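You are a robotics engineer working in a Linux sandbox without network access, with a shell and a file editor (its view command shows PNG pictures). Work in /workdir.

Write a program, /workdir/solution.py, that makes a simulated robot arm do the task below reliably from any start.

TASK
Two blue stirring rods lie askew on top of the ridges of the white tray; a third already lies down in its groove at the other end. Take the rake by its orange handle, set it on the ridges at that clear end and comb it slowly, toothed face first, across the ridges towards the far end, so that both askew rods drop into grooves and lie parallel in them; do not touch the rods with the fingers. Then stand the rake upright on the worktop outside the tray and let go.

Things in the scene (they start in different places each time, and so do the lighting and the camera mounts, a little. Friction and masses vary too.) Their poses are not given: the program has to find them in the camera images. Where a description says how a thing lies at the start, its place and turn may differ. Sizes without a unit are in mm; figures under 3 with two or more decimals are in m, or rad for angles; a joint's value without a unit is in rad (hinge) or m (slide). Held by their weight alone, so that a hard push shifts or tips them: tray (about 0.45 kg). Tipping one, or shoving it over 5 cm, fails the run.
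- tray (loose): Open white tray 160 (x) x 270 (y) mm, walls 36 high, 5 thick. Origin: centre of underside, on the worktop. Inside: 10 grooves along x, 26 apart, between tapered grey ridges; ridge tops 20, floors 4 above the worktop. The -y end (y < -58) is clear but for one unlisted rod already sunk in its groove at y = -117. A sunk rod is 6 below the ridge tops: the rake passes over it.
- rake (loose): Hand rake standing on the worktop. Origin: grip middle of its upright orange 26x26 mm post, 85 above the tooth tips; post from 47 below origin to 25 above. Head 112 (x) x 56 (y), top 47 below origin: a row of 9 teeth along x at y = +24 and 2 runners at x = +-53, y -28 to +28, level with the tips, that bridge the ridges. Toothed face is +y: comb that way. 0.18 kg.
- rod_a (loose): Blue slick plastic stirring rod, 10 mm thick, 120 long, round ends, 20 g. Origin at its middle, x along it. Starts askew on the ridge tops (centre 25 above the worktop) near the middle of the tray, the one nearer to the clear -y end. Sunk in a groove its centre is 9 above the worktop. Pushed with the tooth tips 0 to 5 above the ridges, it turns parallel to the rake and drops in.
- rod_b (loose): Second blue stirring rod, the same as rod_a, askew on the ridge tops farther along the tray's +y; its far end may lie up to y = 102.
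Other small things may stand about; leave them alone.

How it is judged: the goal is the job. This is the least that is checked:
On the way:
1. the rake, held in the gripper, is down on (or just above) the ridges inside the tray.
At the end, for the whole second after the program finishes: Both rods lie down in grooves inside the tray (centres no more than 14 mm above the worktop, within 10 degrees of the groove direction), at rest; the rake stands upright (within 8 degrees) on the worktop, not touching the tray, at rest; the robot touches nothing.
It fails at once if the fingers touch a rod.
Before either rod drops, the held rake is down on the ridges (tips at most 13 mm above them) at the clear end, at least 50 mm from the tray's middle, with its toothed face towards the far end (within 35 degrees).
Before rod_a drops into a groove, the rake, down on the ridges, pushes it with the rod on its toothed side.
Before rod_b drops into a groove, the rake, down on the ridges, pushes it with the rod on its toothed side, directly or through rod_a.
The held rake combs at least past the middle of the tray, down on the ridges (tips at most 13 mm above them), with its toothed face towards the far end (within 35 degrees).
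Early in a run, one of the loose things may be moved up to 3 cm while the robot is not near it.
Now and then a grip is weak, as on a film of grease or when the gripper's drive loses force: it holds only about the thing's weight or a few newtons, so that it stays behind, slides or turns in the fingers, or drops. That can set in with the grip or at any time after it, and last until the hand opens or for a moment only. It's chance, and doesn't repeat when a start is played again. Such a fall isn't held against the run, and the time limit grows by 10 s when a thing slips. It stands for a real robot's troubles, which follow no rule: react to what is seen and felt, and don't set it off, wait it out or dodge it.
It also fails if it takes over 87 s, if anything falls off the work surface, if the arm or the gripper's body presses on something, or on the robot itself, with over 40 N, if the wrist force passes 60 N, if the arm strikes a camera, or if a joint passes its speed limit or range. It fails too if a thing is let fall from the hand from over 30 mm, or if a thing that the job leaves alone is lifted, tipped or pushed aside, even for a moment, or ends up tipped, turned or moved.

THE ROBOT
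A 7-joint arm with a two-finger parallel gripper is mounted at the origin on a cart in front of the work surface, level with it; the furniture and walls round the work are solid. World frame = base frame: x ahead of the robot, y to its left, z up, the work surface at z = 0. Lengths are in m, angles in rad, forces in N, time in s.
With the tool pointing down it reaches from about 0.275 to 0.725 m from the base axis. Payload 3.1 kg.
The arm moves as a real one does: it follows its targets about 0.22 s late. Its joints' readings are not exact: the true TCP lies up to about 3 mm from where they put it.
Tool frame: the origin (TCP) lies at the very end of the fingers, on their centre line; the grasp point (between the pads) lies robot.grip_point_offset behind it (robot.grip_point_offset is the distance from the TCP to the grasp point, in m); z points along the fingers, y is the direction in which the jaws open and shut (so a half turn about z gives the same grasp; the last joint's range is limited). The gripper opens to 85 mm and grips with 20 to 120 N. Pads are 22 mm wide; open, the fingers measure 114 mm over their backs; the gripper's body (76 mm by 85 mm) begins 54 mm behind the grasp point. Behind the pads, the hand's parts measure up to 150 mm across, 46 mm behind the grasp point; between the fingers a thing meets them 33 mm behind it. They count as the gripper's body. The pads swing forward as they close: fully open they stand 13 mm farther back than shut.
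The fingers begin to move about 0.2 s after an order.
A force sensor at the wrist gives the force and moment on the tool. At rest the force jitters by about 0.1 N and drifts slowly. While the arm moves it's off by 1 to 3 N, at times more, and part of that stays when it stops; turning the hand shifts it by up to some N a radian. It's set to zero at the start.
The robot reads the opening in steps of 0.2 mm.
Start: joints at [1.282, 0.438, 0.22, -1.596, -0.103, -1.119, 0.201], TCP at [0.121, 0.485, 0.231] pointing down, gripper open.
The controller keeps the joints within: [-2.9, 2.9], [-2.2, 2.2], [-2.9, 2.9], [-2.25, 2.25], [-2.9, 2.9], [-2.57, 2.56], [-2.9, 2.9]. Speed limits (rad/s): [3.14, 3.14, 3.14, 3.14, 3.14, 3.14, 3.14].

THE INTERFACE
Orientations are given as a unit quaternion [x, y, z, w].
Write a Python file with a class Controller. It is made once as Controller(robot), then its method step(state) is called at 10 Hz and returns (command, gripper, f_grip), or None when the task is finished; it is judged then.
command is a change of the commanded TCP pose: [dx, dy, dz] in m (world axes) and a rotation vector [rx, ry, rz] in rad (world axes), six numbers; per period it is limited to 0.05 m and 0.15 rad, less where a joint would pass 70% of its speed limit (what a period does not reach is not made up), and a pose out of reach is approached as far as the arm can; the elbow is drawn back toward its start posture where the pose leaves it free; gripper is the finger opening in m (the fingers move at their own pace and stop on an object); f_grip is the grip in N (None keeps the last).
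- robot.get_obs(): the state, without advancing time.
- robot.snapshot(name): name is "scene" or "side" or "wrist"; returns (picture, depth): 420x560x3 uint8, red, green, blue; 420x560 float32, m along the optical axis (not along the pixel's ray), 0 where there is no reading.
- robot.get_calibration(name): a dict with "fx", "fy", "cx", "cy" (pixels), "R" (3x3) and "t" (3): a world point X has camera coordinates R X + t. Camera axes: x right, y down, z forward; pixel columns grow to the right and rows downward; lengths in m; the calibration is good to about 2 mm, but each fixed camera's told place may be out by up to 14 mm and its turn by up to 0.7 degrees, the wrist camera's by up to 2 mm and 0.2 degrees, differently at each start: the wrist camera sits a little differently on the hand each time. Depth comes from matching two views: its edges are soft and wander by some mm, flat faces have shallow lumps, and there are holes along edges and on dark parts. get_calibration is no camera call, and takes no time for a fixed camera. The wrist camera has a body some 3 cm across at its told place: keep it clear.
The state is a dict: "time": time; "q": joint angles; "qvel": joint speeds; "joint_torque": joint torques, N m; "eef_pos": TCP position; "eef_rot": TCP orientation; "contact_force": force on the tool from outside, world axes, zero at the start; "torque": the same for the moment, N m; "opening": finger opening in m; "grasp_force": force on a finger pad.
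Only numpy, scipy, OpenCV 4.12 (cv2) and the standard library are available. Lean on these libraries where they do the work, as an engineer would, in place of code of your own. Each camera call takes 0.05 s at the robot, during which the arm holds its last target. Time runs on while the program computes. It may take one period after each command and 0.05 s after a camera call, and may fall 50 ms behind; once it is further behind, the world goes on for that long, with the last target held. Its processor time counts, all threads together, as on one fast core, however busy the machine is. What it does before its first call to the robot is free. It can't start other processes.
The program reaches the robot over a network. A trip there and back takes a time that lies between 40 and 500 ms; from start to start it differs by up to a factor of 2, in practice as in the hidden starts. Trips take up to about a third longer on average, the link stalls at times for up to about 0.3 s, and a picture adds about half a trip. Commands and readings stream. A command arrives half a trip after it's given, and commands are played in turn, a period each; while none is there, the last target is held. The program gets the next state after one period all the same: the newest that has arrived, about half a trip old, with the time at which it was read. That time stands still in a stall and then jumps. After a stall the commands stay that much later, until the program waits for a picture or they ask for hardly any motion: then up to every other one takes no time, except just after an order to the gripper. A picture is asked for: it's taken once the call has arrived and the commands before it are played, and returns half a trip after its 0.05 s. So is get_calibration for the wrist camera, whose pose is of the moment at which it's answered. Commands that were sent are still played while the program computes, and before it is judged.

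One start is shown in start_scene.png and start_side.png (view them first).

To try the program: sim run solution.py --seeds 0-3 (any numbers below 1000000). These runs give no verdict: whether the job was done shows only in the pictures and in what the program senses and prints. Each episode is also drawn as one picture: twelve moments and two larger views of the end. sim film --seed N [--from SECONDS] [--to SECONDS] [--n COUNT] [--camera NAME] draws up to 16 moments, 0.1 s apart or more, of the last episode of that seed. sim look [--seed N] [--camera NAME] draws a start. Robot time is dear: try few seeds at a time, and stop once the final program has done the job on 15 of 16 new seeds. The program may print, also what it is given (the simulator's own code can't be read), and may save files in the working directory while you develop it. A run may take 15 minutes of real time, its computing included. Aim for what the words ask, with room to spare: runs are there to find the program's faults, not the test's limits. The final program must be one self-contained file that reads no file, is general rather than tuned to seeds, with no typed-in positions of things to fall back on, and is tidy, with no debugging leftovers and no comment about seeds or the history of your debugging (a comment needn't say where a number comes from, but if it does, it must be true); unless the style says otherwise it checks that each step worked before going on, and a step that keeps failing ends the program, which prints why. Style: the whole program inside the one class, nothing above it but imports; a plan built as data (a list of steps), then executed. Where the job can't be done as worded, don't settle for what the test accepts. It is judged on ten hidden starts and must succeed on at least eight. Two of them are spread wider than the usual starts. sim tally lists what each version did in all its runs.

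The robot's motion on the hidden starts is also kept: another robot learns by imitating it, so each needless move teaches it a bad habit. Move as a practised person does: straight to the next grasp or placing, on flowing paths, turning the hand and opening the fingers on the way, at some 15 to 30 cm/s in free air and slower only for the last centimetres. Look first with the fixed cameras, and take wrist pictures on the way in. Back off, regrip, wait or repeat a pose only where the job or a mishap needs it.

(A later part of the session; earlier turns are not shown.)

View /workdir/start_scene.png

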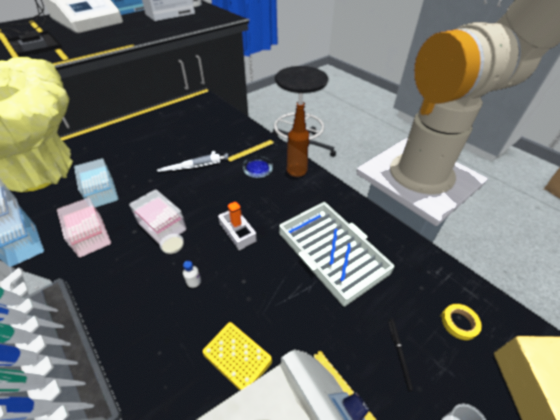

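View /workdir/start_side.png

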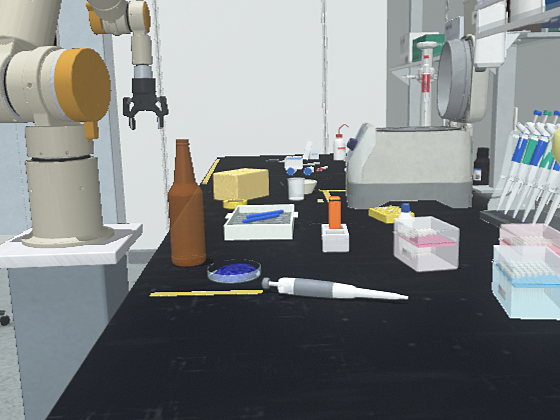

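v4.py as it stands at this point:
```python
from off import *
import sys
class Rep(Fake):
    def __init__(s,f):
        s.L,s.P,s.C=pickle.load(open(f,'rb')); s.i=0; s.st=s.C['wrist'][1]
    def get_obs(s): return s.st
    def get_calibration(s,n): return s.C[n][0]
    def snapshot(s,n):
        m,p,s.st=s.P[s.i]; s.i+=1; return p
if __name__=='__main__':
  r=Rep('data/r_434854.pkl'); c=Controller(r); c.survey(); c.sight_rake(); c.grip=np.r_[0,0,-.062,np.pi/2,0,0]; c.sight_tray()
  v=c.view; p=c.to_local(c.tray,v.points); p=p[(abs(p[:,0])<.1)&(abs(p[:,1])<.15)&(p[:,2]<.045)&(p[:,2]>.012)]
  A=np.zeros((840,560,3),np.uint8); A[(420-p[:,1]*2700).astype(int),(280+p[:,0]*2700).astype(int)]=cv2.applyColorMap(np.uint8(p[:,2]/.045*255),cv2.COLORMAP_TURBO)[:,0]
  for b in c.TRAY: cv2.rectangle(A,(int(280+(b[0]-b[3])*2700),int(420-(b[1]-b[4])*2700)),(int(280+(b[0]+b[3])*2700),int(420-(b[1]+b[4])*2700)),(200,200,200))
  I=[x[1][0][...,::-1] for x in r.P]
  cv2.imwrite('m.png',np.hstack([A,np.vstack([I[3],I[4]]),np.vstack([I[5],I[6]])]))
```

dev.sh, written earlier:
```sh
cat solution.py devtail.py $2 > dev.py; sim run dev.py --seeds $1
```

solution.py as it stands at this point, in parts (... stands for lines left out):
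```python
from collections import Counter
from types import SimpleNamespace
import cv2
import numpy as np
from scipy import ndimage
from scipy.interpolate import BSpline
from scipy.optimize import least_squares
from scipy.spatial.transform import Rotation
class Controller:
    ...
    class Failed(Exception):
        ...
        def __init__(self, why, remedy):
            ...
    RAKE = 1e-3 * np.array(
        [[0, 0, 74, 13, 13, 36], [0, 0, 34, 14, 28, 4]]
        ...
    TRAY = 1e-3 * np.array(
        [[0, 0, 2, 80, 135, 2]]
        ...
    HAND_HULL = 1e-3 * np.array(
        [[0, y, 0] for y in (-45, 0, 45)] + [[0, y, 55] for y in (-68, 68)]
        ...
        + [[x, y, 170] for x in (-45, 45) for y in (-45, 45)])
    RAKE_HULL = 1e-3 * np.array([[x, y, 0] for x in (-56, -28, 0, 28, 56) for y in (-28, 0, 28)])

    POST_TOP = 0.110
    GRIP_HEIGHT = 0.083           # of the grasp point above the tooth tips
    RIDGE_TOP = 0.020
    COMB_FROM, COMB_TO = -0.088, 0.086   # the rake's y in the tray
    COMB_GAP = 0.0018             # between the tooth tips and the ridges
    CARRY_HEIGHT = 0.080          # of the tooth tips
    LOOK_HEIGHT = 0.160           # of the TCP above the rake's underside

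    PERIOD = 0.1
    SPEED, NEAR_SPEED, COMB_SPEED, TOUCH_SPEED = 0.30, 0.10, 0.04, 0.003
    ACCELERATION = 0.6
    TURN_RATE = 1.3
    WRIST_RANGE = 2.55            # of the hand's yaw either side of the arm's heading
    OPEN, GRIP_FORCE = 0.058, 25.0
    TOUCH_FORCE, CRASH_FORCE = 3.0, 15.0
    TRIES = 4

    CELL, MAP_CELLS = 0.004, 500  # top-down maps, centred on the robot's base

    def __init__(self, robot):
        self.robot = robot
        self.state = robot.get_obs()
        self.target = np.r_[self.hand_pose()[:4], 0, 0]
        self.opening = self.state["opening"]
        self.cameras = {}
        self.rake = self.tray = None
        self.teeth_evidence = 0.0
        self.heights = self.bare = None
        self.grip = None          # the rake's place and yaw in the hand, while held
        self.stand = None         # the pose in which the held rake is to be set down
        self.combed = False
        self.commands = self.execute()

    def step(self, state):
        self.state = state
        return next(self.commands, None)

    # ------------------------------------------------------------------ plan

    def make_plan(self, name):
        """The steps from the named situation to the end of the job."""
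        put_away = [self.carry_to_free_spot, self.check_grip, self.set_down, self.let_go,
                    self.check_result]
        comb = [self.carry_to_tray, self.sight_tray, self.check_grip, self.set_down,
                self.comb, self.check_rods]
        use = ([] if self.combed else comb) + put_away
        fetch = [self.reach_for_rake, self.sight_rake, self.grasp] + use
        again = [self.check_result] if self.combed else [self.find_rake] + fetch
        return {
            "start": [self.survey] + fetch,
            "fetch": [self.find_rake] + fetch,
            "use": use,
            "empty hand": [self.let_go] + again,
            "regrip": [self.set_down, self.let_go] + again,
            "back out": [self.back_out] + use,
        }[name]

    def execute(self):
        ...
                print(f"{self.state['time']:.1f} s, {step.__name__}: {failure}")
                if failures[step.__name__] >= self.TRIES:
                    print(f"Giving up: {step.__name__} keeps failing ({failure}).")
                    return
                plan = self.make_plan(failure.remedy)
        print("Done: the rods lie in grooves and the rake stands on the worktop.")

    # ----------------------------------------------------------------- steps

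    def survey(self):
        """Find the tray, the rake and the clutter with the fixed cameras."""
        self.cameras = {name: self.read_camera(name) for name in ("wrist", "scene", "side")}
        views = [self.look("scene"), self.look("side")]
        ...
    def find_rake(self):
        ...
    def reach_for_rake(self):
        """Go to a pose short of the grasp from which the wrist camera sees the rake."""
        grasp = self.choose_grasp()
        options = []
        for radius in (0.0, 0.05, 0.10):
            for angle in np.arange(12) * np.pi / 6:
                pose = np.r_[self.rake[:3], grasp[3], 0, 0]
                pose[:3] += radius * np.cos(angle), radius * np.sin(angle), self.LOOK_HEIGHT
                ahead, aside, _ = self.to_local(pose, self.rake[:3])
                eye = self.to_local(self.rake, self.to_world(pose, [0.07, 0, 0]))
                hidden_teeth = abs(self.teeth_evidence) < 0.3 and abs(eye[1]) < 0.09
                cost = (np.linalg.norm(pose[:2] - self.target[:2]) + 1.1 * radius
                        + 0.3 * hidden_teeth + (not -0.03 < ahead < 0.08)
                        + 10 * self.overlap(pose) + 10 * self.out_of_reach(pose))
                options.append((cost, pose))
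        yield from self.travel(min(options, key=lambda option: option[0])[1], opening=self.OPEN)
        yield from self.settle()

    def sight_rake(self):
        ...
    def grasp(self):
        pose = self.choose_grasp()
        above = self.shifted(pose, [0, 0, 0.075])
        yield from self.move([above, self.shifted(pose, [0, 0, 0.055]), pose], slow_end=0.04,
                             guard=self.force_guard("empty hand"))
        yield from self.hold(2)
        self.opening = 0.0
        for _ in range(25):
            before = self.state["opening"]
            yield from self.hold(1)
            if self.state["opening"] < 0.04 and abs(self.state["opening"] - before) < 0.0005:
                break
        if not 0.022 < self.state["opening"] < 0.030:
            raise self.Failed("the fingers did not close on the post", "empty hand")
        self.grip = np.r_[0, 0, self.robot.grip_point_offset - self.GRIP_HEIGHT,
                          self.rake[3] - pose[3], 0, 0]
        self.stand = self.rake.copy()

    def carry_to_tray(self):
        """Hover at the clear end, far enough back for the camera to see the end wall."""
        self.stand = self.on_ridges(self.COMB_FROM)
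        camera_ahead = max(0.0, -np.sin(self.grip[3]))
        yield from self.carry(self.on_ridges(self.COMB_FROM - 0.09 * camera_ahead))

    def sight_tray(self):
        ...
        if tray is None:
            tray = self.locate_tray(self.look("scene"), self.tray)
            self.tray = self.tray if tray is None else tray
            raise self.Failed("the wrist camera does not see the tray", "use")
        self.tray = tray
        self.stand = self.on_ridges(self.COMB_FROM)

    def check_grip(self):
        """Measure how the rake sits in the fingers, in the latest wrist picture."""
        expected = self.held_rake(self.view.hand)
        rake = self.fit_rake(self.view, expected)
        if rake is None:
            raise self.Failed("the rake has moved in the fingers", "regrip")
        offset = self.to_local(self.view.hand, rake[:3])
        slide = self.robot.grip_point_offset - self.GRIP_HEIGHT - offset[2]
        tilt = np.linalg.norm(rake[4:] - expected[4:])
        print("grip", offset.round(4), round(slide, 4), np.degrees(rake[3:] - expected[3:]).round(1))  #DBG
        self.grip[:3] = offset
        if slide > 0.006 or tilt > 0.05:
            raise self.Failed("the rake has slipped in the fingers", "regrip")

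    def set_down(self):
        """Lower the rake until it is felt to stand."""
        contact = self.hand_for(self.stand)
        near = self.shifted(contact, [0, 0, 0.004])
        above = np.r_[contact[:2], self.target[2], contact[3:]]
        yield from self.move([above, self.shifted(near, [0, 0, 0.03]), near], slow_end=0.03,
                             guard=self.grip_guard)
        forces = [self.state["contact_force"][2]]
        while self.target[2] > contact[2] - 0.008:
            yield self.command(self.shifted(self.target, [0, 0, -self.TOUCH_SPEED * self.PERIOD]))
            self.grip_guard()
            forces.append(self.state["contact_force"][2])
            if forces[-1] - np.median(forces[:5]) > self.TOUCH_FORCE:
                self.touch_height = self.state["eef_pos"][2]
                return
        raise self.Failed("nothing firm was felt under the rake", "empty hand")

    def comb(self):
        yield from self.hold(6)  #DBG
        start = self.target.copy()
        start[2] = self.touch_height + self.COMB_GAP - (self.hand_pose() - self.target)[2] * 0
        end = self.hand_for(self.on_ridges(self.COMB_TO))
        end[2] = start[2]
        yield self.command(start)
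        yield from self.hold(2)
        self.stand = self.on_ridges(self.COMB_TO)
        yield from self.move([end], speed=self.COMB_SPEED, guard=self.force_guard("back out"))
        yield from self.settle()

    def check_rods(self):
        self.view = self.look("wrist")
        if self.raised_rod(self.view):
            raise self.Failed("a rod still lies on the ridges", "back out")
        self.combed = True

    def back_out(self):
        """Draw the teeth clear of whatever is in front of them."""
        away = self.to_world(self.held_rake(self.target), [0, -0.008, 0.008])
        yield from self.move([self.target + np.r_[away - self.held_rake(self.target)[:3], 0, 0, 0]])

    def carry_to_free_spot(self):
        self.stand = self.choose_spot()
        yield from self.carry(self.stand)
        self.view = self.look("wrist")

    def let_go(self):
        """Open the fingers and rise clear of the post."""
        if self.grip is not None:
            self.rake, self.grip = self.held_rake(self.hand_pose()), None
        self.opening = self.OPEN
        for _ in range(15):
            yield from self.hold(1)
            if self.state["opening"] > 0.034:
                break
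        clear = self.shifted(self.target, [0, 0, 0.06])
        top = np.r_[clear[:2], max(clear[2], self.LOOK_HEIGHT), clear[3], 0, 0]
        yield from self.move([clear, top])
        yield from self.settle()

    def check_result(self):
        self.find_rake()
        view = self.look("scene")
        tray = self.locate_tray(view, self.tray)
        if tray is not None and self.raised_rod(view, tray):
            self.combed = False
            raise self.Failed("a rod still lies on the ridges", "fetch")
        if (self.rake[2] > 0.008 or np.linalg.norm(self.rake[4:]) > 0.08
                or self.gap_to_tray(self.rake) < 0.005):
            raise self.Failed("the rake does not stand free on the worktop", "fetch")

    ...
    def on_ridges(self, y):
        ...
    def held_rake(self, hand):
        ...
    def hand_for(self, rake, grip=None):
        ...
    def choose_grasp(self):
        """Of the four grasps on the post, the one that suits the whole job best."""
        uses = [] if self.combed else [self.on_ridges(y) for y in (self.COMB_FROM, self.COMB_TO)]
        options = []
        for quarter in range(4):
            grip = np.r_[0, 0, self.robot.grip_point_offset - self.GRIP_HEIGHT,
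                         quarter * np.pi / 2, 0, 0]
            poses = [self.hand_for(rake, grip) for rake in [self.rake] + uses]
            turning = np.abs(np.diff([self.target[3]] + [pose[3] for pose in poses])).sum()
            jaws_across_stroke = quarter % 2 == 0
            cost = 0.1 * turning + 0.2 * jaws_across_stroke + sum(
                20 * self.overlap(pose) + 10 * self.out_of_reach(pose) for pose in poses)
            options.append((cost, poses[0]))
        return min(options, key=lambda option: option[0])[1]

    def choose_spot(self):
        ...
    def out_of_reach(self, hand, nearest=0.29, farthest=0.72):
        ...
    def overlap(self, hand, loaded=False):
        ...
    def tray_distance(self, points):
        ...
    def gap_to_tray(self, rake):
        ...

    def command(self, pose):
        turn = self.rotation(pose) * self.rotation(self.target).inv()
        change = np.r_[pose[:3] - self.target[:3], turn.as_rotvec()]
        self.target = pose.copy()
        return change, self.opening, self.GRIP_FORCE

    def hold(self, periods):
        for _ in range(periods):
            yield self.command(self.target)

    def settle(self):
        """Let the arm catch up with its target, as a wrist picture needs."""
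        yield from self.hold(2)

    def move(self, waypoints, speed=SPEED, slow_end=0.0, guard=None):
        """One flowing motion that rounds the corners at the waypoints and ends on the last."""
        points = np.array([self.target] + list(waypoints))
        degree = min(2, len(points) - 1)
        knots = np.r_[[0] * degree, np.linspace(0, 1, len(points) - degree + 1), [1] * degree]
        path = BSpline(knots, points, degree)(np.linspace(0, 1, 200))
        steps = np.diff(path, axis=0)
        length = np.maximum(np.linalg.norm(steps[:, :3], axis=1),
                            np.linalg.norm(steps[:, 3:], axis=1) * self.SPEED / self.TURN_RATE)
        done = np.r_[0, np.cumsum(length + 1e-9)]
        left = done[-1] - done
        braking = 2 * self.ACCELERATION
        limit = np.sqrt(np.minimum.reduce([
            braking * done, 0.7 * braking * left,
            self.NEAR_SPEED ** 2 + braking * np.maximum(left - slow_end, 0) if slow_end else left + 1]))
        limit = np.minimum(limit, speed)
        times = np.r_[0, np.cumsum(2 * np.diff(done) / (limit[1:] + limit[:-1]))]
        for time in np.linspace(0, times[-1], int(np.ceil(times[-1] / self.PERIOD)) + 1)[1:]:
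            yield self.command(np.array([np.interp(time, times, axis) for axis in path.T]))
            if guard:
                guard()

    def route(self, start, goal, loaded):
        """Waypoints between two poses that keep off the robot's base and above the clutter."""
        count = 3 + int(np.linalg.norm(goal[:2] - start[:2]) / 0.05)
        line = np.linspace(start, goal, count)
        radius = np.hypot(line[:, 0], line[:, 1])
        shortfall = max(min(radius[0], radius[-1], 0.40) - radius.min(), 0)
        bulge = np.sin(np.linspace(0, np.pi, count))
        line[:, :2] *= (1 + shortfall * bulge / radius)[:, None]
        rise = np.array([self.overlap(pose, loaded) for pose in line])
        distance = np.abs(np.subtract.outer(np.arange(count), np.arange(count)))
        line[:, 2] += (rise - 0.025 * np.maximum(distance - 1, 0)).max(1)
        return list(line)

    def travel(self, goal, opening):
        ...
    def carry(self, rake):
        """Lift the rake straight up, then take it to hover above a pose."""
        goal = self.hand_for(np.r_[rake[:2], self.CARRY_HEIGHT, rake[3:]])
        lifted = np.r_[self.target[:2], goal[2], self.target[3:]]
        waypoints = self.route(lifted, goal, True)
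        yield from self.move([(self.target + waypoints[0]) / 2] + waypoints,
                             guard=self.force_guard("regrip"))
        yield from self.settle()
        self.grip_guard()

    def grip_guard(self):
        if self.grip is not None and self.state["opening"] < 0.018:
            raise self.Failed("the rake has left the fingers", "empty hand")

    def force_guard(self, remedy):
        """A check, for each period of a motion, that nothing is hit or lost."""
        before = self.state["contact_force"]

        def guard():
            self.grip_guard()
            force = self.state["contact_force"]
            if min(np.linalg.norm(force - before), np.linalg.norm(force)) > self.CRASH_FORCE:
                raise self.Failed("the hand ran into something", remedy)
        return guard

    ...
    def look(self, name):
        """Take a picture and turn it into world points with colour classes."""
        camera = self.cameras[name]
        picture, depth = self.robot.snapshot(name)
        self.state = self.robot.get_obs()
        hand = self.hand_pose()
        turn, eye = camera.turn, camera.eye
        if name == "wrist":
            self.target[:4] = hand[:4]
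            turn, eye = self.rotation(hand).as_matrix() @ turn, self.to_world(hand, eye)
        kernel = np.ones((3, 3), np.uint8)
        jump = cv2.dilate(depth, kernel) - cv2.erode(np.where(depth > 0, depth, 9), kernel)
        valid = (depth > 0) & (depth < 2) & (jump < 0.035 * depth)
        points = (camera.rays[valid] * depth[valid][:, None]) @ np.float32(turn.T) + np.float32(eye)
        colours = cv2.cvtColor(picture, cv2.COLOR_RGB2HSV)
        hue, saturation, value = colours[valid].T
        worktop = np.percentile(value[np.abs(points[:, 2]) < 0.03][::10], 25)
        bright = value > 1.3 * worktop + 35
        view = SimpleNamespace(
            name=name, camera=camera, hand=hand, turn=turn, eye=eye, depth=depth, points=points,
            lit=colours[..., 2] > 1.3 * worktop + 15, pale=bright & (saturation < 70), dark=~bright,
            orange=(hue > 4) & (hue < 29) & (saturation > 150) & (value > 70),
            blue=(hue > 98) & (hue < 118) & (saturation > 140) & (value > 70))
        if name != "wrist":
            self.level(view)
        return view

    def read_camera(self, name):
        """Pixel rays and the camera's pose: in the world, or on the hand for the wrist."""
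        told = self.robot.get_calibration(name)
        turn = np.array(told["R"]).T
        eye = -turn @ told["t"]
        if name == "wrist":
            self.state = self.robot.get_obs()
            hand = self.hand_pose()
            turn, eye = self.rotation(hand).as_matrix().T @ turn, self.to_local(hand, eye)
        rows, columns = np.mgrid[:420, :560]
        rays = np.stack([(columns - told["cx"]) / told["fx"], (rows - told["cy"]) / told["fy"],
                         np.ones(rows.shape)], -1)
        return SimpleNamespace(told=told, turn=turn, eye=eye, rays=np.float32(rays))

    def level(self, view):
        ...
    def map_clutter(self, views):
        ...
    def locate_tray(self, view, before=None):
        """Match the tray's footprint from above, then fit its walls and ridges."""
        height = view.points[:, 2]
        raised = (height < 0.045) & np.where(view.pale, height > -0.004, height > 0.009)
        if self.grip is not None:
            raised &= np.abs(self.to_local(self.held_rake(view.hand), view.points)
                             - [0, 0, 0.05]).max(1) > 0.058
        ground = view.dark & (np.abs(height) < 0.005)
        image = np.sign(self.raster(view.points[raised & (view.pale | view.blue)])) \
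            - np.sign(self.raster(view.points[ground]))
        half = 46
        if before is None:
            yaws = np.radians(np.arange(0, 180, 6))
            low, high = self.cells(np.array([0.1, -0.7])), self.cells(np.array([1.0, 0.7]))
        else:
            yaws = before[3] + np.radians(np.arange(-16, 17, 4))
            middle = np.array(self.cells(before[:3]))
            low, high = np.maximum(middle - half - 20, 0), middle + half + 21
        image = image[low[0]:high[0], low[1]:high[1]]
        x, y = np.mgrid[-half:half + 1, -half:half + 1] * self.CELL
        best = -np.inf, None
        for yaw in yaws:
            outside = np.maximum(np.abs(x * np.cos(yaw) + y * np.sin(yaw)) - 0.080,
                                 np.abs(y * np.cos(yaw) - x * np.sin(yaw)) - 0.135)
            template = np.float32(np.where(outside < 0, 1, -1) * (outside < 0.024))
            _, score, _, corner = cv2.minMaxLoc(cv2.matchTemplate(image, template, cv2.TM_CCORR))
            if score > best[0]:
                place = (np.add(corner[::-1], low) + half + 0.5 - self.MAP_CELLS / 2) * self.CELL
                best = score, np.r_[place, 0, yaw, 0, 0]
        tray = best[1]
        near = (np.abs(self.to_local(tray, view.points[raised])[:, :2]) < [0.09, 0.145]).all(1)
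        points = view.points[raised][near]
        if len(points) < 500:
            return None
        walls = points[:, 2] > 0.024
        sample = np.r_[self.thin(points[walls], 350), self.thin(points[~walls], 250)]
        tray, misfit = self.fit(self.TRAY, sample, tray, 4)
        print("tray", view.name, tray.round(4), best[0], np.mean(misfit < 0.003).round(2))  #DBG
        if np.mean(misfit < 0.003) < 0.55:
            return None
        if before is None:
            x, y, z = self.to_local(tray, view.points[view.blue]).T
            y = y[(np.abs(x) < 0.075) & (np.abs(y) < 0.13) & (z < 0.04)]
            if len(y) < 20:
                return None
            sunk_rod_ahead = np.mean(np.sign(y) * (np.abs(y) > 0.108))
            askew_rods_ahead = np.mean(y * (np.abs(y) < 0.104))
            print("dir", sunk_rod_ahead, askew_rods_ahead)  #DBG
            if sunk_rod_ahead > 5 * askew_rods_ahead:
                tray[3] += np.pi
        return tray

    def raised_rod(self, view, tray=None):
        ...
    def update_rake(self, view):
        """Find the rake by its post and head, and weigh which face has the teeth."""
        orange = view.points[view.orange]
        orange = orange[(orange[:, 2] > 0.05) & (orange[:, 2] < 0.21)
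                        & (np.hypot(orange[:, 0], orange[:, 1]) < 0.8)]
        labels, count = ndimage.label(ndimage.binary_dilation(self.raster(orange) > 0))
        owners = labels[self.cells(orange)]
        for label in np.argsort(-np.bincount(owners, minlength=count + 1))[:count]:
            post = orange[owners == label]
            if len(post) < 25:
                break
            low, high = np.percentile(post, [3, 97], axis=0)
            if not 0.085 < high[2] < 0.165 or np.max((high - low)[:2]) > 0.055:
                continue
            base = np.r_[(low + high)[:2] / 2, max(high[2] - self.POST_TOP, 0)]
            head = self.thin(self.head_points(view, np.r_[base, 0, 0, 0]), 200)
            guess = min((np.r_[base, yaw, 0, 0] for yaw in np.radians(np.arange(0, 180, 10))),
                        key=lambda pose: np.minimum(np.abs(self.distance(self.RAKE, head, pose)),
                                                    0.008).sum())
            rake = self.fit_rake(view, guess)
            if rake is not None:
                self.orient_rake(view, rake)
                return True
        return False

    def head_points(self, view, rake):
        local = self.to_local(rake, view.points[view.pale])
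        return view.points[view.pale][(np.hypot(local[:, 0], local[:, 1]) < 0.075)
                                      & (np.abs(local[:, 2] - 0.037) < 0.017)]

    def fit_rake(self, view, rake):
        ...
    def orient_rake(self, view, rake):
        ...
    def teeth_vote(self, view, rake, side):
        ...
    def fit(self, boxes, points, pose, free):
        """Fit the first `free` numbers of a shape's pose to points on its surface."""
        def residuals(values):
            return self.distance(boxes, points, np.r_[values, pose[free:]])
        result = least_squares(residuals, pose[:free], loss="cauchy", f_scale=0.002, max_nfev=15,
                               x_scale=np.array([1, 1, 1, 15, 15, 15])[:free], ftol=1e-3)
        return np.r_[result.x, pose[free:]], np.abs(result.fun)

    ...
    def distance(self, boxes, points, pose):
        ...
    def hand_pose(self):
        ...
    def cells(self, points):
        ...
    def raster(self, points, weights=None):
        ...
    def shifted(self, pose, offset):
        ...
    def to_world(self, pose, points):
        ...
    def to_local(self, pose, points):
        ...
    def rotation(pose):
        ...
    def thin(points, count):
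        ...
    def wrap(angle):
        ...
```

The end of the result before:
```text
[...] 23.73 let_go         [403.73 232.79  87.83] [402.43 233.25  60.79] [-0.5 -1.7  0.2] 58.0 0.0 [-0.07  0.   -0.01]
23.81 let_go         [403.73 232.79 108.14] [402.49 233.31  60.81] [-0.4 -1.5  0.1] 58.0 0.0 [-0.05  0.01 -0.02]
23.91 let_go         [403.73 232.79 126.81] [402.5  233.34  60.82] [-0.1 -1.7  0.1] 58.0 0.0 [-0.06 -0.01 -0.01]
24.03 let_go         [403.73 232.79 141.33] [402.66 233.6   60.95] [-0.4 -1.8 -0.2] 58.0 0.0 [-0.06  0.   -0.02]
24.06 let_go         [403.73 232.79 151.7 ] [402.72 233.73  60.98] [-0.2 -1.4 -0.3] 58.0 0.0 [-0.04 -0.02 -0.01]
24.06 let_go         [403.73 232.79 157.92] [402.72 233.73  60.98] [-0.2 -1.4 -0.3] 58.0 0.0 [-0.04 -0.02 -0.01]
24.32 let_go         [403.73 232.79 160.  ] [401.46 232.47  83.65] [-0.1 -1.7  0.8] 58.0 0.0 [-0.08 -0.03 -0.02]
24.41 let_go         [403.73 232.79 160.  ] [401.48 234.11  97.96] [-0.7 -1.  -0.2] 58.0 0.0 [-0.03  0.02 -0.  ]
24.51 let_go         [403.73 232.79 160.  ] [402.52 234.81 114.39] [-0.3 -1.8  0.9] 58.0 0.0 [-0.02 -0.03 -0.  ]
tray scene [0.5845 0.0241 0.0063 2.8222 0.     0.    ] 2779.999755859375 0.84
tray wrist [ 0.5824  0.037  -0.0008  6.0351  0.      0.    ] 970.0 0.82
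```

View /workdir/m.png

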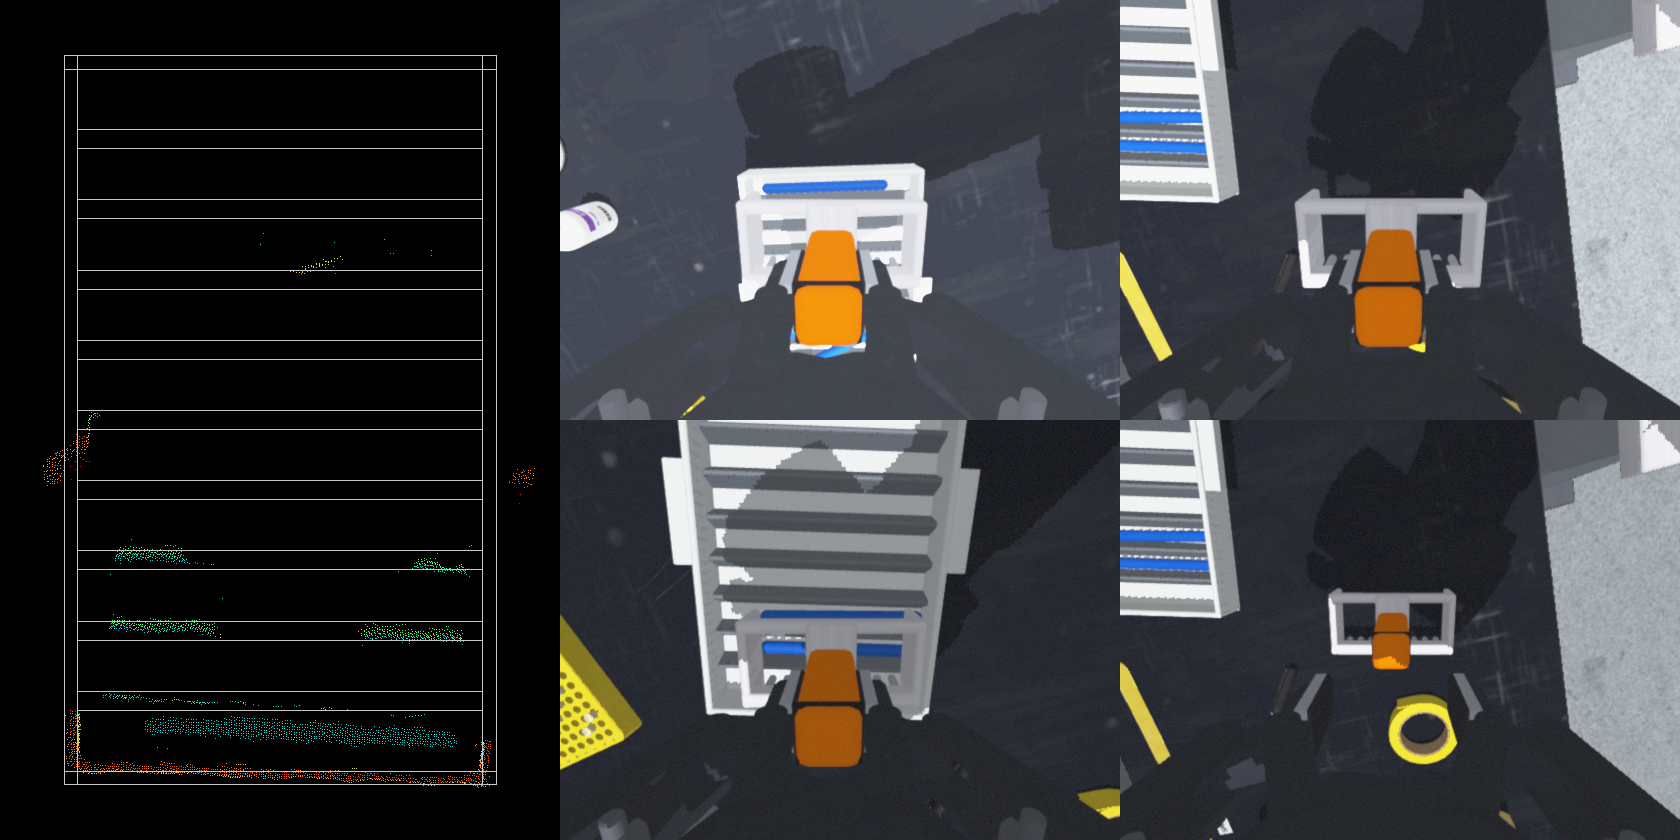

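```bash
cd /workdir; python3 - <<'E'
s=open('solution.py').read()
def rep(a,b):
    global s
    assert s.count(a)==1,(s.count(a),a); s=s.replace(a,b)
def between(a,b,new):
    global s
    i=s.index(a); j=s.index(b,i); s=s[:i]+new+s[j:]
rep("0.30, 0.10, 0.04, 0.003","0.30, 0.10, 0.04, 0.002")
rep("COMB_GAP = 0.0018 ","COMB_GAP = 0.002  ")
rep("LOOK_HEIGHT = 0.160","LOOK_HEIGHT = 0.165")
rep("0.058, 25.0","0.058, 22.0")
rep("TOUCH_FORCE, CRASH_FORCE = 3.0, 15.0","TOUCH_FORCE, CRASH_FORCE = 2.2, 15.0\n    JAM_MOMENT = 0.35")
rep("jaws_across_stroke = quarter % 2 == 0","jaws_across_stroke = quarter % 2 == 1")
rep("for radius in (0.0, 0.05, 0.10):","for radius in (0.0, 0.04, 0.08, 0.13):")
rep("abs(eye[1]) < 0.09","abs(eye[1]) < 0.125")
rep("self.teeth_evidence) < 0.3","self.teeth_evidence) < 0.25")
rep("            self.target[:4] = hand[:4]\n","")
rep('''        self.state = state
        return next''','''        self.state = state
        return next''')
rep("self.comb, self.check_rods]","self.comb, self.check_rods, self.check_grip]")
rep('''        self.combed = False
        self.commands''','''        self.view = None          # the latest wrist picture with the rake in hand
        self.combed = False
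        self.commands''')
between("        if not 0.022 < self.state","    def carry_to_tray",'''        yield from self.hold(1)
        if not 0.022 < self.state["opening"] < 0.030 or self.grip_is_weak():
            raise self.Failed("the fingers have no firm hold of the post", "empty hand")
        hand = self.hand_pose()
        self.grip = np.r_[0, 0, self.to_local(hand, self.rake[:3])[2], self.rake[3] - pose[3], 0, 0]
        print("GRASP z", hand[2], "rake z", self.rake[2], "tgt-hand", (self.target - hand).round(4))  #DBG

''')
between("    def check_grip","    def check_rods",'''    def check_grip(self):
        """Measure how the rake sits in the fingers, in the latest wrist picture."""
        hand = self.view.hand
        expected = self.held_rake(hand)
        rake = self.locate_held_rake(self.view, expected)
        if rake is None:
            self.grip[2] = -self.POST_TOP
            raise self.Failed("the rake is not seen in its place in the fingers", "regrip")
        slide = expected[2] - rake[2]
        print("grip", self.to_local(hand, rake[:3]).round(4), "slide", round(slide, 4), np.degrees(rake[3:] - expected[3:]).round(1))  #DBG
        self.grip[:2] = self.to_local(hand, rake[:3])[:2]
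        if slide > 0.005 or np.linalg.norm(rake[4:] - expected[4:]) > 0.05:
            self.grip[2] = self.to_world(rake, self.RAKE_HULL)[:, 2].min() - hand[2]
            raise self.Failed("the rake has slipped in the fingers", "regrip")
        self.grip[2] -= max(slide, 0)
        if self.grip_is_weak():
            raise self.Failed("the grip has lost its force", "regrip")

    def set_down(self):
        """Lower the rake until it is felt to stand, and take the pressure off."""
        contact = self.hand_for(self.stand)
        near = self.shifted(contact, [0, 0, 0.002])
        if self.target[2] > near[2]:
            above = np.r_[contact[:2], self.target[2], contact[3:]]
            yield from self.move([above, (above + near) / 2, near], slow_end=0.03,
                                 guard=self.grip_guard)
        lowest = self.stand[2] + self.GRIP_HEIGHT - self.robot.grip_point_offset - 0.008
        forces = [self.state["contact_force"][2]]
        while self.target[2] > lowest:
            yield self.command(self.shifted(self.target, [0, 0, -self.TOUCH_SPEED * self.PERIOD]))
            self.grip_guard()
            height, force = self.state["eef_pos"][2], self.state["contact_force"][2]
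            margin = self.TOUCH_FORCE * (1 if height < contact[2] + 0.004 else 3)
            if force - np.median(forces[-8:]) > margin:
                print("TOUCH", round(height, 4), "predicted", round(contact[2], 4), "tray z", self.tray[2].round(4))  #DBG
                yield self.command(np.r_[self.target[:2], height + 0.0005, self.target[3:]])
                return
            forces.append(force)
        raise self.Failed("nothing firm was felt under the rake", "empty hand")

    def comb(self):
        """Draw the rake to the far end, just off the ridges so as not to drag the tray."""
        yield self.command(self.shifted(self.target, [0, 0, self.COMB_GAP]))
        yield from self.hold(1)
        end = self.hand_for(self.on_ridges(self.COMB_TO))
        end[2] = self.target[2]
        moments = []

        def guard():
            self.grip_guard()
            self.stand = np.r_[self.held_rake(self.target)[:2], self.stand[2:]]
            if self.grip_is_weak():
                raise self.Failed("the grip has lost its force", "regrip")
            moments.append(self.state["torque"][:2] - self.view.torque[:2])
            if len(moments) > 8 and np.linalg.norm(moments[-3:], axis=1).min() > self.JAM_MOMENT:
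                raise self.Failed("the rake has caught on something", "back out")
        yield from self.move([end], speed=self.COMB_SPEED, guard=guard)
        yield from self.settle()
        print("MOM", np.linalg.norm(moments[6:], axis=1).max())  #DBG

''')
rep("self.rake[2] > 0.008","self.rake[2] > 0.012")
between('''    def settle(self)''','''    def route''','''    def settle(self):
        """Let the arm catch up with its target, as a wrist picture needs."""
        yield from self.hold(3)

    def move(self, waypoints, speed=SPEED, slow_end=0.0, guard=None):
        """One flowing motion that rounds the corners at the waypoints and ends on the last."""
        points = np.array([self.target] + list(waypoints))
        degree = min(2, len(points) - 1)
        knots = np.r_[[0] * degree, np.linspace(0, 1, len(points) - degree + 1), [1] * degree]
        path = BSpline(knots, points, degree)(np.linspace(0, 1, 200))
        steps = np.diff(path, axis=0)
        length = 1e-9 + np.maximum(np.linalg.norm(steps[:, :3], axis=1),
                                   np.linalg.norm(steps[:, 3:], axis=1) * self.SPEED / self.TURN_RATE)
        done = np.r_[0, np.cumsum(length)]
        bend = np.linalg.norm(np.diff(steps[:, :3] / length[:, None], axis=0), axis=1) / length[1:]
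        squared = np.r_[0, np.minimum(speed ** 2, 1.5 * self.ACCELERATION / (bend + 1e-9)), 0]
        squared = np.where(done[-1] - done < slow_end, np.minimum(squared, self.NEAR_SPEED ** 2), squared)
        gain = 2 * self.ACCELERATION * np.abs(np.subtract.outer(done, done))
        speeds = np.sqrt((squared + gain).min(1))
        times = np.r_[0, np.cumsum(2 * length / (speeds[1:] + speeds[:-1]))]
        for time in np.linspace(0, times[-1], int(np.ceil(times[-1] / self.PERIOD)) + 1)[1:]:
            yield self.command(np.array([np.interp(time, times, axis) for axis in path.T]))
            if guard:
                guard()

''')
rep('''        waypoints = self.route(lifted, goal, True)
        yield from self.move([(self.target + waypoints[0]) / 2] + waypoints,
                             guard=self.force_guard("regrip"))
''','''        yield from self.move(self.route(lifted, goal, True), guard=self.force_guard("use"))
''')
rep("count = 3 + int(np.linalg.norm(goal[:2] - start[:2]) / 0.05)","count = 3 + int(np.linalg.norm(goal[:2] - start[:2]) / 0.06)")
rep('''    def force_guard''','''    def grip_is_weak(self):
        return self.state["grasp_force"] < 0.4 * self.GRIP_FORCE

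    def force_guard''')
rep("name=name, camera=camera, hand=hand,","name=name, camera=camera, hand=hand, torque=self.state[\"torque\"],\n           ")
between('''        def residuals(values)''','''    # ----------''','''        def moved(change):
            return pose + np.r_[change, np.zeros(6 - free)]
        result = least_squares(lambda change: self.distance(boxes, points, moved(change)),
                               np.zeros(free), loss="cauchy", f_scale=0.002, max_nfev=20, ftol=2e-4,
                               x_scale=np.array([0.004, 0.004, 0.004, 0.06, 0.06, 0.06])[:free])
        return moved(result.x), np.abs(result.fun)

''')
between('''            head = self.thin(self.head_points(view, np.r_[base''','''            if rake is not None:''','''            rake = self.fit_rake(view, self.best_guess(
                view, [np.r_[base, yaw, 0, 0] for yaw in np.radians(np.arange(0, 180, 10))]))
''')
rep('''    def head_points''','''    def locate_held_rake(self, view, expected):
        """Fit the held rake, which may have slid down or swung about the jaws' axis."""
        jaws = self.rotation(view.hand).apply([0, 1, 0])
        pivot = self.to_world(view.hand, [0, 0, self.robot.grip_point_offset])
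        guesses = []
        for slide in (0.0, 0.008, 0.016, 0.024, 0.032):
            for angle in (0.0, -0.2, 0.2, -0.4, 0.4):
                arm = Rotation.from_rotvec(angle * jaws).apply(expected[:3] - pivot - [0, 0, slide])
                guesses.append(np.r_[pivot + arm, expected[3], expected[4:] + angle * jaws[:2]])
        return self.fit_rake(view, self.best_guess(view, guesses))

    def best_guess(self, view, poses):
        """The rake pose whose surface passes nearest to the pale and orange points about it."""
        points = view.points[view.pale | view.orange]
        middle = np.mean(poses, axis=0)[:3] + [0, 0, 0.06]
        points = self.thin(points[(np.abs(points - middle) < [0.075, 0.075, 0.045]).all(1)], 300)
        return min(poses, key=lambda pose: np.minimum(
            np.abs(self.distance(self.RAKE, points, pose)), 0.008).sum())

    def head_points''')
# target re-anchoring
rep('''    def step(self, state):
        self.state = state
''','''    def step(self, state):
        self.state = state
        if self.rest is not None:
            self.anchor_target()
''')
rep('''    def hold(self, periods)''','''    def anchor_target(self):
        """Just after a wrist picture the arm is still at rest: where it is, its target was."""
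        self.target[:4] += self.hand_pose()[:4] - self.rest[:4]
        self.rest = None

    def hold(self, periods)''')
rep('''        if name == "wrist":
            turn, eye = self.rotation(hand).as_matrix() @ turn''','''        if name == "wrist":
            self.rest = self.target.copy()
            turn, eye = self.rotation(hand).as_matrix() @ turn''')
rep('''        self.opening = self.state["opening"]
''','''        self.rest = None          # the target when the latest wrist picture was taken
        self.opening = self.state["opening"]
''')
open('solution.py','w').write(s)
E
python3 v4.py | grep tray; OMP_NUM_THREADS=1 OPENBLAS_NUM_THREADS=1 python3 off.py | grep -E "^rake|tray|==|^T|True"
```

```text
tray scene [0.5845 0.0241 0.0063 2.8222 0.     0.    ] 2779.999755859375 0.84
tray wrist [ 0.5824  0.037  -0.0008  6.0351  0.      0.    ] 970.0 0.82
== 0
tray scene [0.5841 0.0239 0.0059 2.8347 0.     0.    ] 2748.99951171875 0.82
rake side [ 0.5662 -0.3386  0.0009  1.2388  0.      0.    ] 329 400 [0.108 0.053 0.021]
rake scene [ 0.5554 -0.3397  0.0003  1.1459  0.      0.    ] 240 277 [0.111 0.056 0.032]
T 0.20512986183166504 rake [ 0.5554 -0.3397  0.0003  1.1459  0.      0.    ] 65.65496315958498 0.20425531914893616 tray [0.5841 0.0239 0.0059 5.9763 0.     0.    ]
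tray wrist [0.5849 0.0331 0.0021 6.0009 0.     0.    ] 2985.0 0.8
rake wrist [ 0.5717 -0.3477  0.0021  1.2033 -0.0018  0.0014] 395 400 [0.113 0.055 0.021]
3 True 0.0 0.010154962539672852 0.048122406005859375
rake wrist [ 0.5733 -0.3443  0.0023  1.1914 -0.0195  0.011 ] 393 400 [0.07  0.056 0.024]
4 True 0.5446808510638298 0.010332107543945312 0.0433039665222168
tray wrist [0.5834 0.0345 0.0053 6.0011 0.     0.    ] 1118.0 0.95
rake wrist [ 0.5693 -0.3515 -0.0001  1.1813  0.0038 -0.0175] 396 400 [0.11  0.056 0.021]
5 True 0.0524822695035461 0.010336875915527344 0.03617572784423828
tray wrist [ 0.5631 -0.0467  0.0105  5.9079  0.      0.    ] 702.0 0.78
rake wrist [ 0.567  -0.3505  0.0004  1.1702  0.0093  0.0154] 398 400 [0.111 0.056 0.019]
6 True 0.0 0.01025247573852539 0.048822879791259766
tray wrist [0.5815 0.0264 0.0014 5.9988 0.     0.    ] 711.0 0.96
tray wrist [0.579  0.0327 0.0013 6.05   0.     0.    ] 1263.0 0.88
== 1
tray scene [0.6561 0.0863 0.0054 0.2699 0.     0.    ] 2821.999755859375 0.86
rake side [ 0.4048 -0.2363 -0.0034  1.4061  0.      0.    ] 321 400 [0.115 0.055 0.024]
rake scene [ 0.4024 -0.2378 -0.0032  1.4149  0.      0.    ] 225 271 [0.114 0.057 0.028]
T 0.17780756950378418 rake [ 0.4024 -0.2378 -0.0032  1.4149  0.      0.    ] 81.06755068812267 0.6836879432624113 tray [0.6561 0.0863 0.0054 0.2699 0.     0.    ]
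== 2
tray scene [0.5474 0.0132 0.0068 2.8979 0.     0.    ] 2664.99951171875 0.86
rake side [ 0.646  -0.2451  0.0001  2.9222  0.      0.    ] 228 400 [0.106 0.061 0.02 ]
rake scene [ 0.6346 -0.2489 -0.0026  2.9362  0.      0.    ] 306 377 [0.117 0.059 0.03 ]
T 0.22119784355163574 rake [ 0.6346 -0.2489 -0.0026  6.0778  0.      0.    ] 348.2298672832271 1.8340425531914892 tray [0.5474 0.0132 0.0068 6.0394 0.     0.    ]
== 3
tray scene [0.612  0.0603 0.005  0.0759 0.     0.    ] 2806.99951171875 0.85
rake side [ 0.4199 -0.1821 -0.0046  2.5641  0.      0.    ] 287 400 [0.117 0.06  0.023]
rake scene [ 0.4129 -0.192  -0.0019  2.5236  0.      0.    ] 223 300 [0.116 0.059 0.028]
T 0.20929288864135742 rake [ 0.4129 -0.192  -0.0019  2.5236  0.      0.    ] 144.59090256448488 1.3319148936170213 tray [0.612  0.0603 0.005  0.0759 0.     0.    ]
== 4
tray scene [0.5006 0.0332 0.0062 2.9038 0.     0.    ] 2632.99951171875 0.85
rake side [ 0.636  -0.0979  0.0004  0.7541  0.      0.    ] 277 400 [0.116 0.061 0.021]
rake scene [ 0.6397 -0.0947 -0.0012  0.7976  0.      0.    ] 357 393 [0.109 0.057 0.034]
T 0.2035059928894043 rake [ 0.6397 -0.0947 -0.0012  0.7976  0.      0.    ] 45.700548084256305 0.3078014184397163 tray [0.5006 0.0332 0.0062 6.0454 0.     0.    ]
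== 5
tray scene [0.6679 0.0397 0.0061 0.0236 0.     0.    ] 2668.99951171875 0.86
rake side [ 0.6152 -0.2004 -0.0031  2.7724  0.      0.    ] 244 400 [0.115 0.061 0.023]
rake scene [ 0.638  -0.1997 -0.0007  2.8208  0.      0.    ] 292 342 [0.115 0.057 0.032]
T 0.19353413581848145 rake [ 0.638  -0.1997 -0.0007  2.8208  0.      0.    ] 161.6224117263999 0.8780141843971632 tray [0.6679 0.0397 0.0061 0.0236 0.     0.    ]
```

```bash
cd /workdir; python3 - <<'E'
s=open('solution.py').read()
s=s.replace('''        tray, misfit = self.fit(self.TRAY, sample, tray, 4)
''','''        # Walls slimmed to sheets come first, lest points settle on a wall's hidden face.
        tray, _ = self.fit(self.TRAY - [0, 0, 0, 0.002, 0.002, 0], sample, tray, 4)
        tray, misfit = self.fit(self.TRAY, sample, tray, 4)
''')
open('solution.py','w').write(s)
E
python3 v4.py | grep tray; OMP_NUM_THREADS=1 OPENBLAS_NUM_THREADS=1 python3 off.py | grep -E "^tray"|head -7; sh dev.sh 0-3 | grep -v "  side"
```

```text
tray scene [0.5826 0.0243 0.0062 2.8437 0.     0.    ] 2779.999755859375 0.86
tray wrist [0.5862 0.0395 0.0047 6.0044 0.     0.    ] 965.0 0.87
tray scene [0.5818 0.0245 0.0059 2.853  0.     0.    ] 2748.99951171875 0.84
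tray wrist [0.5847 0.0333 0.0068 6.0037 0.     0.    ] 2970.0 0.82
tray wrist [0.5892 0.0378 0.0001 6.0016 0.     0.    ] 1128.0 0.98
tray wrist [ 0.5604 -0.0454  0.011   5.988   0.      0.    ] 706.0 0.74
tray wrist [0.5831 0.0309 0.0007 5.997  0.     0.    ] 718.0 0.99
tray wrist [0.5828 0.0337 0.0012 6.0017 0.     0.    ] 1260.0 0.89
tray scene [0.6564 0.0863 0.0054 0.2661 0.     0.    ] 2821.999755859375 0.86
seed 0: ran (32.38 s, 0.91 s of it while the program computed)
  peaks (forces smoothed over 0.04 s; joint_speed as a share of its limit): {'wrist_N': 34.55, 'joint_speed': 0.47}
  printed:
    >0.0 survey
    tray scene [0.5826 0.0243 0.0062 2.8437 0.     0.    ] 2779.999755859375 0.86
    dir 0.21739130434782608 -0.024183761539031616
    rake side [ 0.5599 -0.336   0.0012  1.237   0.      0.    ] 333 400 [0.115 0.06  0.02 ]
    rake scene [ 0.5578 -0.3402 -0.0009  1.1167  0.      0.    ] 235 272 [0.115 0.058 0.032]
    >0.9 reach_for_rake
    >4.8 sight_rake
    rake wrist [ 0.5703 -0.3518 -0.0001  1.1905  0.0043  0.0097] 393 400 [0.112 0.055 0.022]
    >5.2 grasp
    GRASP z 0.06392454609435491 rake z -5.300885383442345e-05 tgt-hand [ 0.0003  0.0004  0.0003  0.0012  0.0001 -0.0005]
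    >8.1 carry_to_tray
    >10.5 sight_tray
    tray wrist [0.5858 0.0366 0.0039 6.0126 0.     0.    ] 2062.0 0.79
    >10.9 check_grip
    rake wrist [ 0.5555 -0.0593  0.0782 -0.2931  0.0117  0.0089] 400 400 [0.068 0.054 0.009]
    grip [-0.0011 -0.0011 -0.0665] slide 0.0025 [0.2 0.6 0.5]
    >10.9 set_down
    TOUCH 0.0873 predicted 0.0865 tray z 0.0039
    >12.7 comb
    13.8 s, comb: the rake has caught on something
    >13.8 back_out
    >14.2 carry_to_tray
    >15.3 sight_tray
    tray wrist [0.5909 0.0476 0.006  6.004  0.     0.    ] 2188.0 0.81
    >15.7 check_grip
    rake wrist [ 0.5614 -0.0488  0.0797 -0.2887  0.0041  0.0139] 400 400 [0.063 0.055 0.008]
    grip [-0.0012 -0.0013 -0.0664] slide -0.0001 [-0.9  0.1  0.7]
    >15.7 set_down
    TOUCH 0.0875 predicted 0.0865 tray z 0.006
    >18.0 comb
    MOM 0.9188738453596129
    >23.0 check_rods
    rods wrist 2630 [0.0049 0.0071 0.0081 0.0086 0.0093]
    >23.4 check_grip
    rake wrist [ 0.6151  0.1292  0.0236 -0.2821  0.0044  0.0107] 400 400 [0.062 0.055 0.009]
    grip [-0.0012 -0.0013 -0.0665] slide -0.0 [-0.2  0.3  0.6]
    >23.4 carry_to_free_spot
    >26.1 check_grip
    rake wrist [ 0.3791  0.2415  0.0801 -0.2705  0.0057  0.0121] 399 400 [0.064 0.054 0.013]
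    grip [-0.0011 -0.0019 -0.0664] slide -0.0001 [0.5 0.3 0.7]
    >26.1 set_down
    TOUCH 0.0676 predicted 0.0665 tray z 0.006
    >28.0 let_go
    >29.9 check_result
    rake wrist [ 0.3782  0.241   0.0024  2.8634  0.0112 -0.0022] 395 400 [0.113 0.054 0.019]
    tray scene [0.5841 0.0396 0.0055 5.99   0.     0.    ] 2866.0 0.87
    rods scene 221 [0.0046 0.0082 0.0097 0.0108 0.0119]
    Done: the rods lie in grooves and the rake stands on the worktop.
    /workdir/data/r_434854.pkl
seed 1: ran (25.22 s, 0.67 s of it while the program computed)
  peaks (forces smoothed over 0.04 s; joint_speed as a share of its limit): {'wrist_N': 24.84, 'joint_speed': 0.46}
  printed:
    >0.0 survey
    tray scene [0.6555 0.0876 0.0048 0.2728 0.     0.    ] 2821.999755859375 0.85
    dir -0.2962138084632517 0.015372877670129471
    rake side [ 0.402  -0.2357 -0.0021  1.4405  0.      0.    ] 321 400 [0.117 0.06  0.023]
    rake scene [ 0.4035 -0.2396 -0.0028  1.3874  0.      0.    ] 224 291 [0.118 0.061 0.029]
    >0.7 reach_for_rake
    >4.6 sight_rake
    rake wrist [ 0.423  -0.2451  0.0009  1.5031 -0.0042  0.007 ] 393 400 [0.114 0.055 0.016]
    >4.9 grasp
    GRASP z 0.06517772069205838 rake z 0.00092219889202206 tgt-hand [0.0001 0.0006 0.     0.0021 0.0004 0.0002]
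    >7.2 carry_to_tray
    >9.6 sight_tray
    tray wrist [0.6503 0.0983 0.0006 0.2798 0.     0.    ] 2028.0 0.78
    >9.9 check_grip
    rake wrist [0.6788 0.0024 0.0789 0.2845 0.0021 0.0087] 398 400 [0.062 0.055 0.01 ]
    grip [ 0.0009 -0.0004 -0.0642] slide -0.0001 [0.7 0.1 0.4]
    >9.9 set_down
    TOUCH 0.0848 predicted 0.0843 tray z 0.0006
    >11.8 comb
    MOM 0.0816950377742371
    >16.8 check_rods
    rods wrist 4528 [0.0105 0.0128 0.0136 0.0139 0.0144]
    >17.1 check_grip
    rake wrist [ 0.627   0.1793  0.0241  0.2673 -0.0032  0.0049] 400 400 [0.064 0.054 0.007]
    grip [ 0.0009 -0.0001 -0.0642] slide -0.0001 [-0.6 -0.2  0.3]
    >17.1 carry_to_free_spot
    >19.4 check_grip
    rake wrist [0.4275 0.1372 0.0808 0.3017 0.0007 0.0062] 400 400 [0.067 0.054 0.01 ]
    grip [ 0.0008 -0.0008 -0.064 ] slide -0.0002 [1.2 0.  0.4]
    >19.4 set_down
    TOUCH 0.0651 predicted 0.0643 tray z 0.0006
    >21.3 let_go
    >23.0 check_result
    rake wrist [0.4262 0.1371 0.002  0.2857 0.0096 0.0027] 395 400 [0.113 0.055 0.024]
    tray scene [0.656  0.0874 0.0047 0.279  0.     0.    ] 2884.0 0.88
    rods scene 463 [0.0046 0.0074 0.0088 0.0095 0.0104]
    Done: the rods lie in grooves and the rake stands on the worktop.
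    /workdir/data/r_466572.pkl
seed 2: ran (25.38 s, 0.7 s of it while the program computed)
  peaks (forces smoothed over 0.04 s; joint_speed as a share of its limit): {'wrist_N': 12.41, 'joint_speed': 0.29}
  printed:
    >0.0 survey
    tray scene [0.5473 0.0139 0.0056 2.8926 0.     0.    ] 2678.99951171875 0.85
    dir 0.16825396825396827 -0.022950441662847067
    rake side [ 0.6449 -0.246   0.001   2.9821  0.      0.    ] 207 389 [0.108 0.058 0.024]
    rake scene [ 0.6354 -0.2494 -0.0024  2.9407  0.      0.    ] 297 376 [0.113 0.06  0.026]
    >0.7 reach_for_rake
    >4.8 sight_rake
    rake wrist [ 0.6555 -0.242   0.0002  2.9488 -0.0023 -0.0019] 396 400 [0.112 0.056 0.028]
    >5.1 grasp
    GRASP z 0.0626163572356152 rake z 0.00020524805450925117 tgt-hand [ 0.0007 -0.0001  0.0019  0.0006 -0.0012 -0.0026]
    >7.3 carry_to_tray
    >9.3 sight_tray
    tray wrist [0.5531 0.0125 0.0008 6.0466 0.     0.    ] 2157.0 0.77
    >9.6 check_grip
    rake wrist [ 0.5255 -0.0735  0.0809  5.9948 -0.0088  0.0054] 400 400 [0.063 0.054 0.011]
    grip [-0.0004 -0.0007 -0.0621] slide -0.0003 [-2.2 -0.5  0.3]
    >9.6 set_down
    TOUCH 0.0827 predicted 0.0824 tray z 0.0008
    >12.0 comb
    MOM 1.2251213846405018
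    >17.0 check_rods
    rods wrist 4403 [0.0104 0.0129 0.0137 0.0141 0.0146]
    >17.2 check_grip
    rake wrist [0.5725 0.0946 0.0231 6.065  0.0055 0.0053] 400 400 [0.065 0.055 0.015]
    grip [-0.0006 -0.0024 -0.062 ] slide -0.0004 [1.  0.3 0.3]
    >17.2 carry_to_free_spot
    >19.6 check_grip
    rake wrist [0.3615 0.1588 0.0807 6.0506 0.0028 0.0033] 399 400 [0.064 0.053 0.011]
    grip [-0.0004 -0.0021 -0.0619] slide -0.0005 [0.3 0.2 0.2]
    >19.6 set_down
    TOUCH 0.0628 predicted 0.0624 tray z 0.0008
    >21.6 let_go
    >23.2 check_result
    rake wrist [ 0.3605  0.1574  0.0022  2.8985  0.0006 -0.0056] 394 400 [0.113 0.054 0.025]
    tray scene [0.5485 0.0158 0.0052 6.0382 0.     0.    ] 2741.0 0.89
    rods scene 173 [0.0043 0.0081 0.01   0.0115 0.0127]
    Done: the rods lie in grooves and the rake stands on the worktop.
    /workdir/data/r_453320.pkl
seed 3: ran (25.15 s, 0.68 s of it while the program computed)
  peaks (forces smoothed over 0.04 s; joint_speed as a share of its limit): {'wrist_N': 35.79, 'joint_speed': 0.45}
  printed:
    >0.0 survey
    tray scene [0.6103 0.0605 0.0053 0.0551 0.     0.    ] 2840.99951171875 0.83
    dir -0.26548672566371684 0.017284261797038965
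    rake side [ 0.4214 -0.183  -0.0026  2.5826  0.      0.    ] 293 400 [0.117 0.062 0.022]
    rake scene [ 0.4137 -0.1923  0.0003  2.5478  0.      0.    ] 206 261 [0.115 0.058 0.033]
    >0.6 reach_for_rake
    >4.2 sight_rake
    rake wrist [ 0.4368 -0.2018  0.001   2.5154  0.0175 -0.0076] 398 400 [0.113 0.056 0.02 ]
    >4.5 grasp
    GRASP z 0.06481548282822208 rake z 0.0010494993157524962 tgt-hand [ 0.0004  0.0005  0.0005  0.0011  0.0003 -0.0007]
    >6.8 carry_to_tray
    7.0 s, carry_to_tray: the hand ran into something
    >7.0 carry_to_tray
    >10.0 sight_tray
    tray wrist [ 0.6083  0.0579 -0.0006  0.0757  0.      0.    ] 1117.0 0.84
    >10.3 check_grip
    rake wrist [ 0.6143 -0.0268  0.0784  0.069   0.0046  0.0001] 400 400 [0.109 0.054 0.022]
    grip [ 0.     -0.0004 -0.0641] slide 0.0003 [ 0.7  0.2 -0.1]
    >10.3 set_down
    TOUCH 0.0848 predicted 0.0841 tray z -0.0006
    >11.9 comb
    MOM 0.05904832453180126
    >16.9 check_rods
    rods wrist 4192 [0.0113 0.0144 0.0153 0.0157 0.0162]
    >17.3 check_grip
    rake wrist [ 0.6034  0.1436  0.0236  0.0823  0.0027 -0.0021] 400 400 [0.11  0.054 0.021]
    grip [ 0.0001  0.     -0.0641] slide 0.0 [ 0.4  0.2 -0.1]
    >17.3 carry_to_free_spot
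    >19.6 check_grip
    rake wrist [ 0.3909  0.1469  0.0803  0.0683  0.0012 -0.0004] 399 400 [0.107 0.056 0.022]
    grip [ 0.0003 -0.     -0.064 ] slide -0.0001 [-0.4  0.1 -0. ]
    >19.6 set_down
    TOUCH 0.0652 predicted 0.0641 tray z -0.0006
    >21.4 let_go
    >23.1 check_result
    rake wrist [ 0.3902  0.1459  0.002   0.0779 -0.0204 -0.0034] 400 400 [0.109 0.057 0.018]
    tray scene [0.6106 0.0597 0.0051 0.0613 0.     0.    ] 2909.0 0.9
    rods scene 347 [0.0045 0.0076 0.0092 0.01   0.011 ]
    Done: the rods lie in grooves and the rake stands on the worktop.
    /workdir/data/r_438394.pkl
seed 0 drawn, picture: /workdir/pics/film_13_0.png
seed 1 drawn, picture: /workdir/pics/film_13_1.png
seed 2 drawn, picture: /workdir/pics/film_13_2.png
seed 3 drawn, picture: /workdir/pics/film_13_3.png
4 run
```

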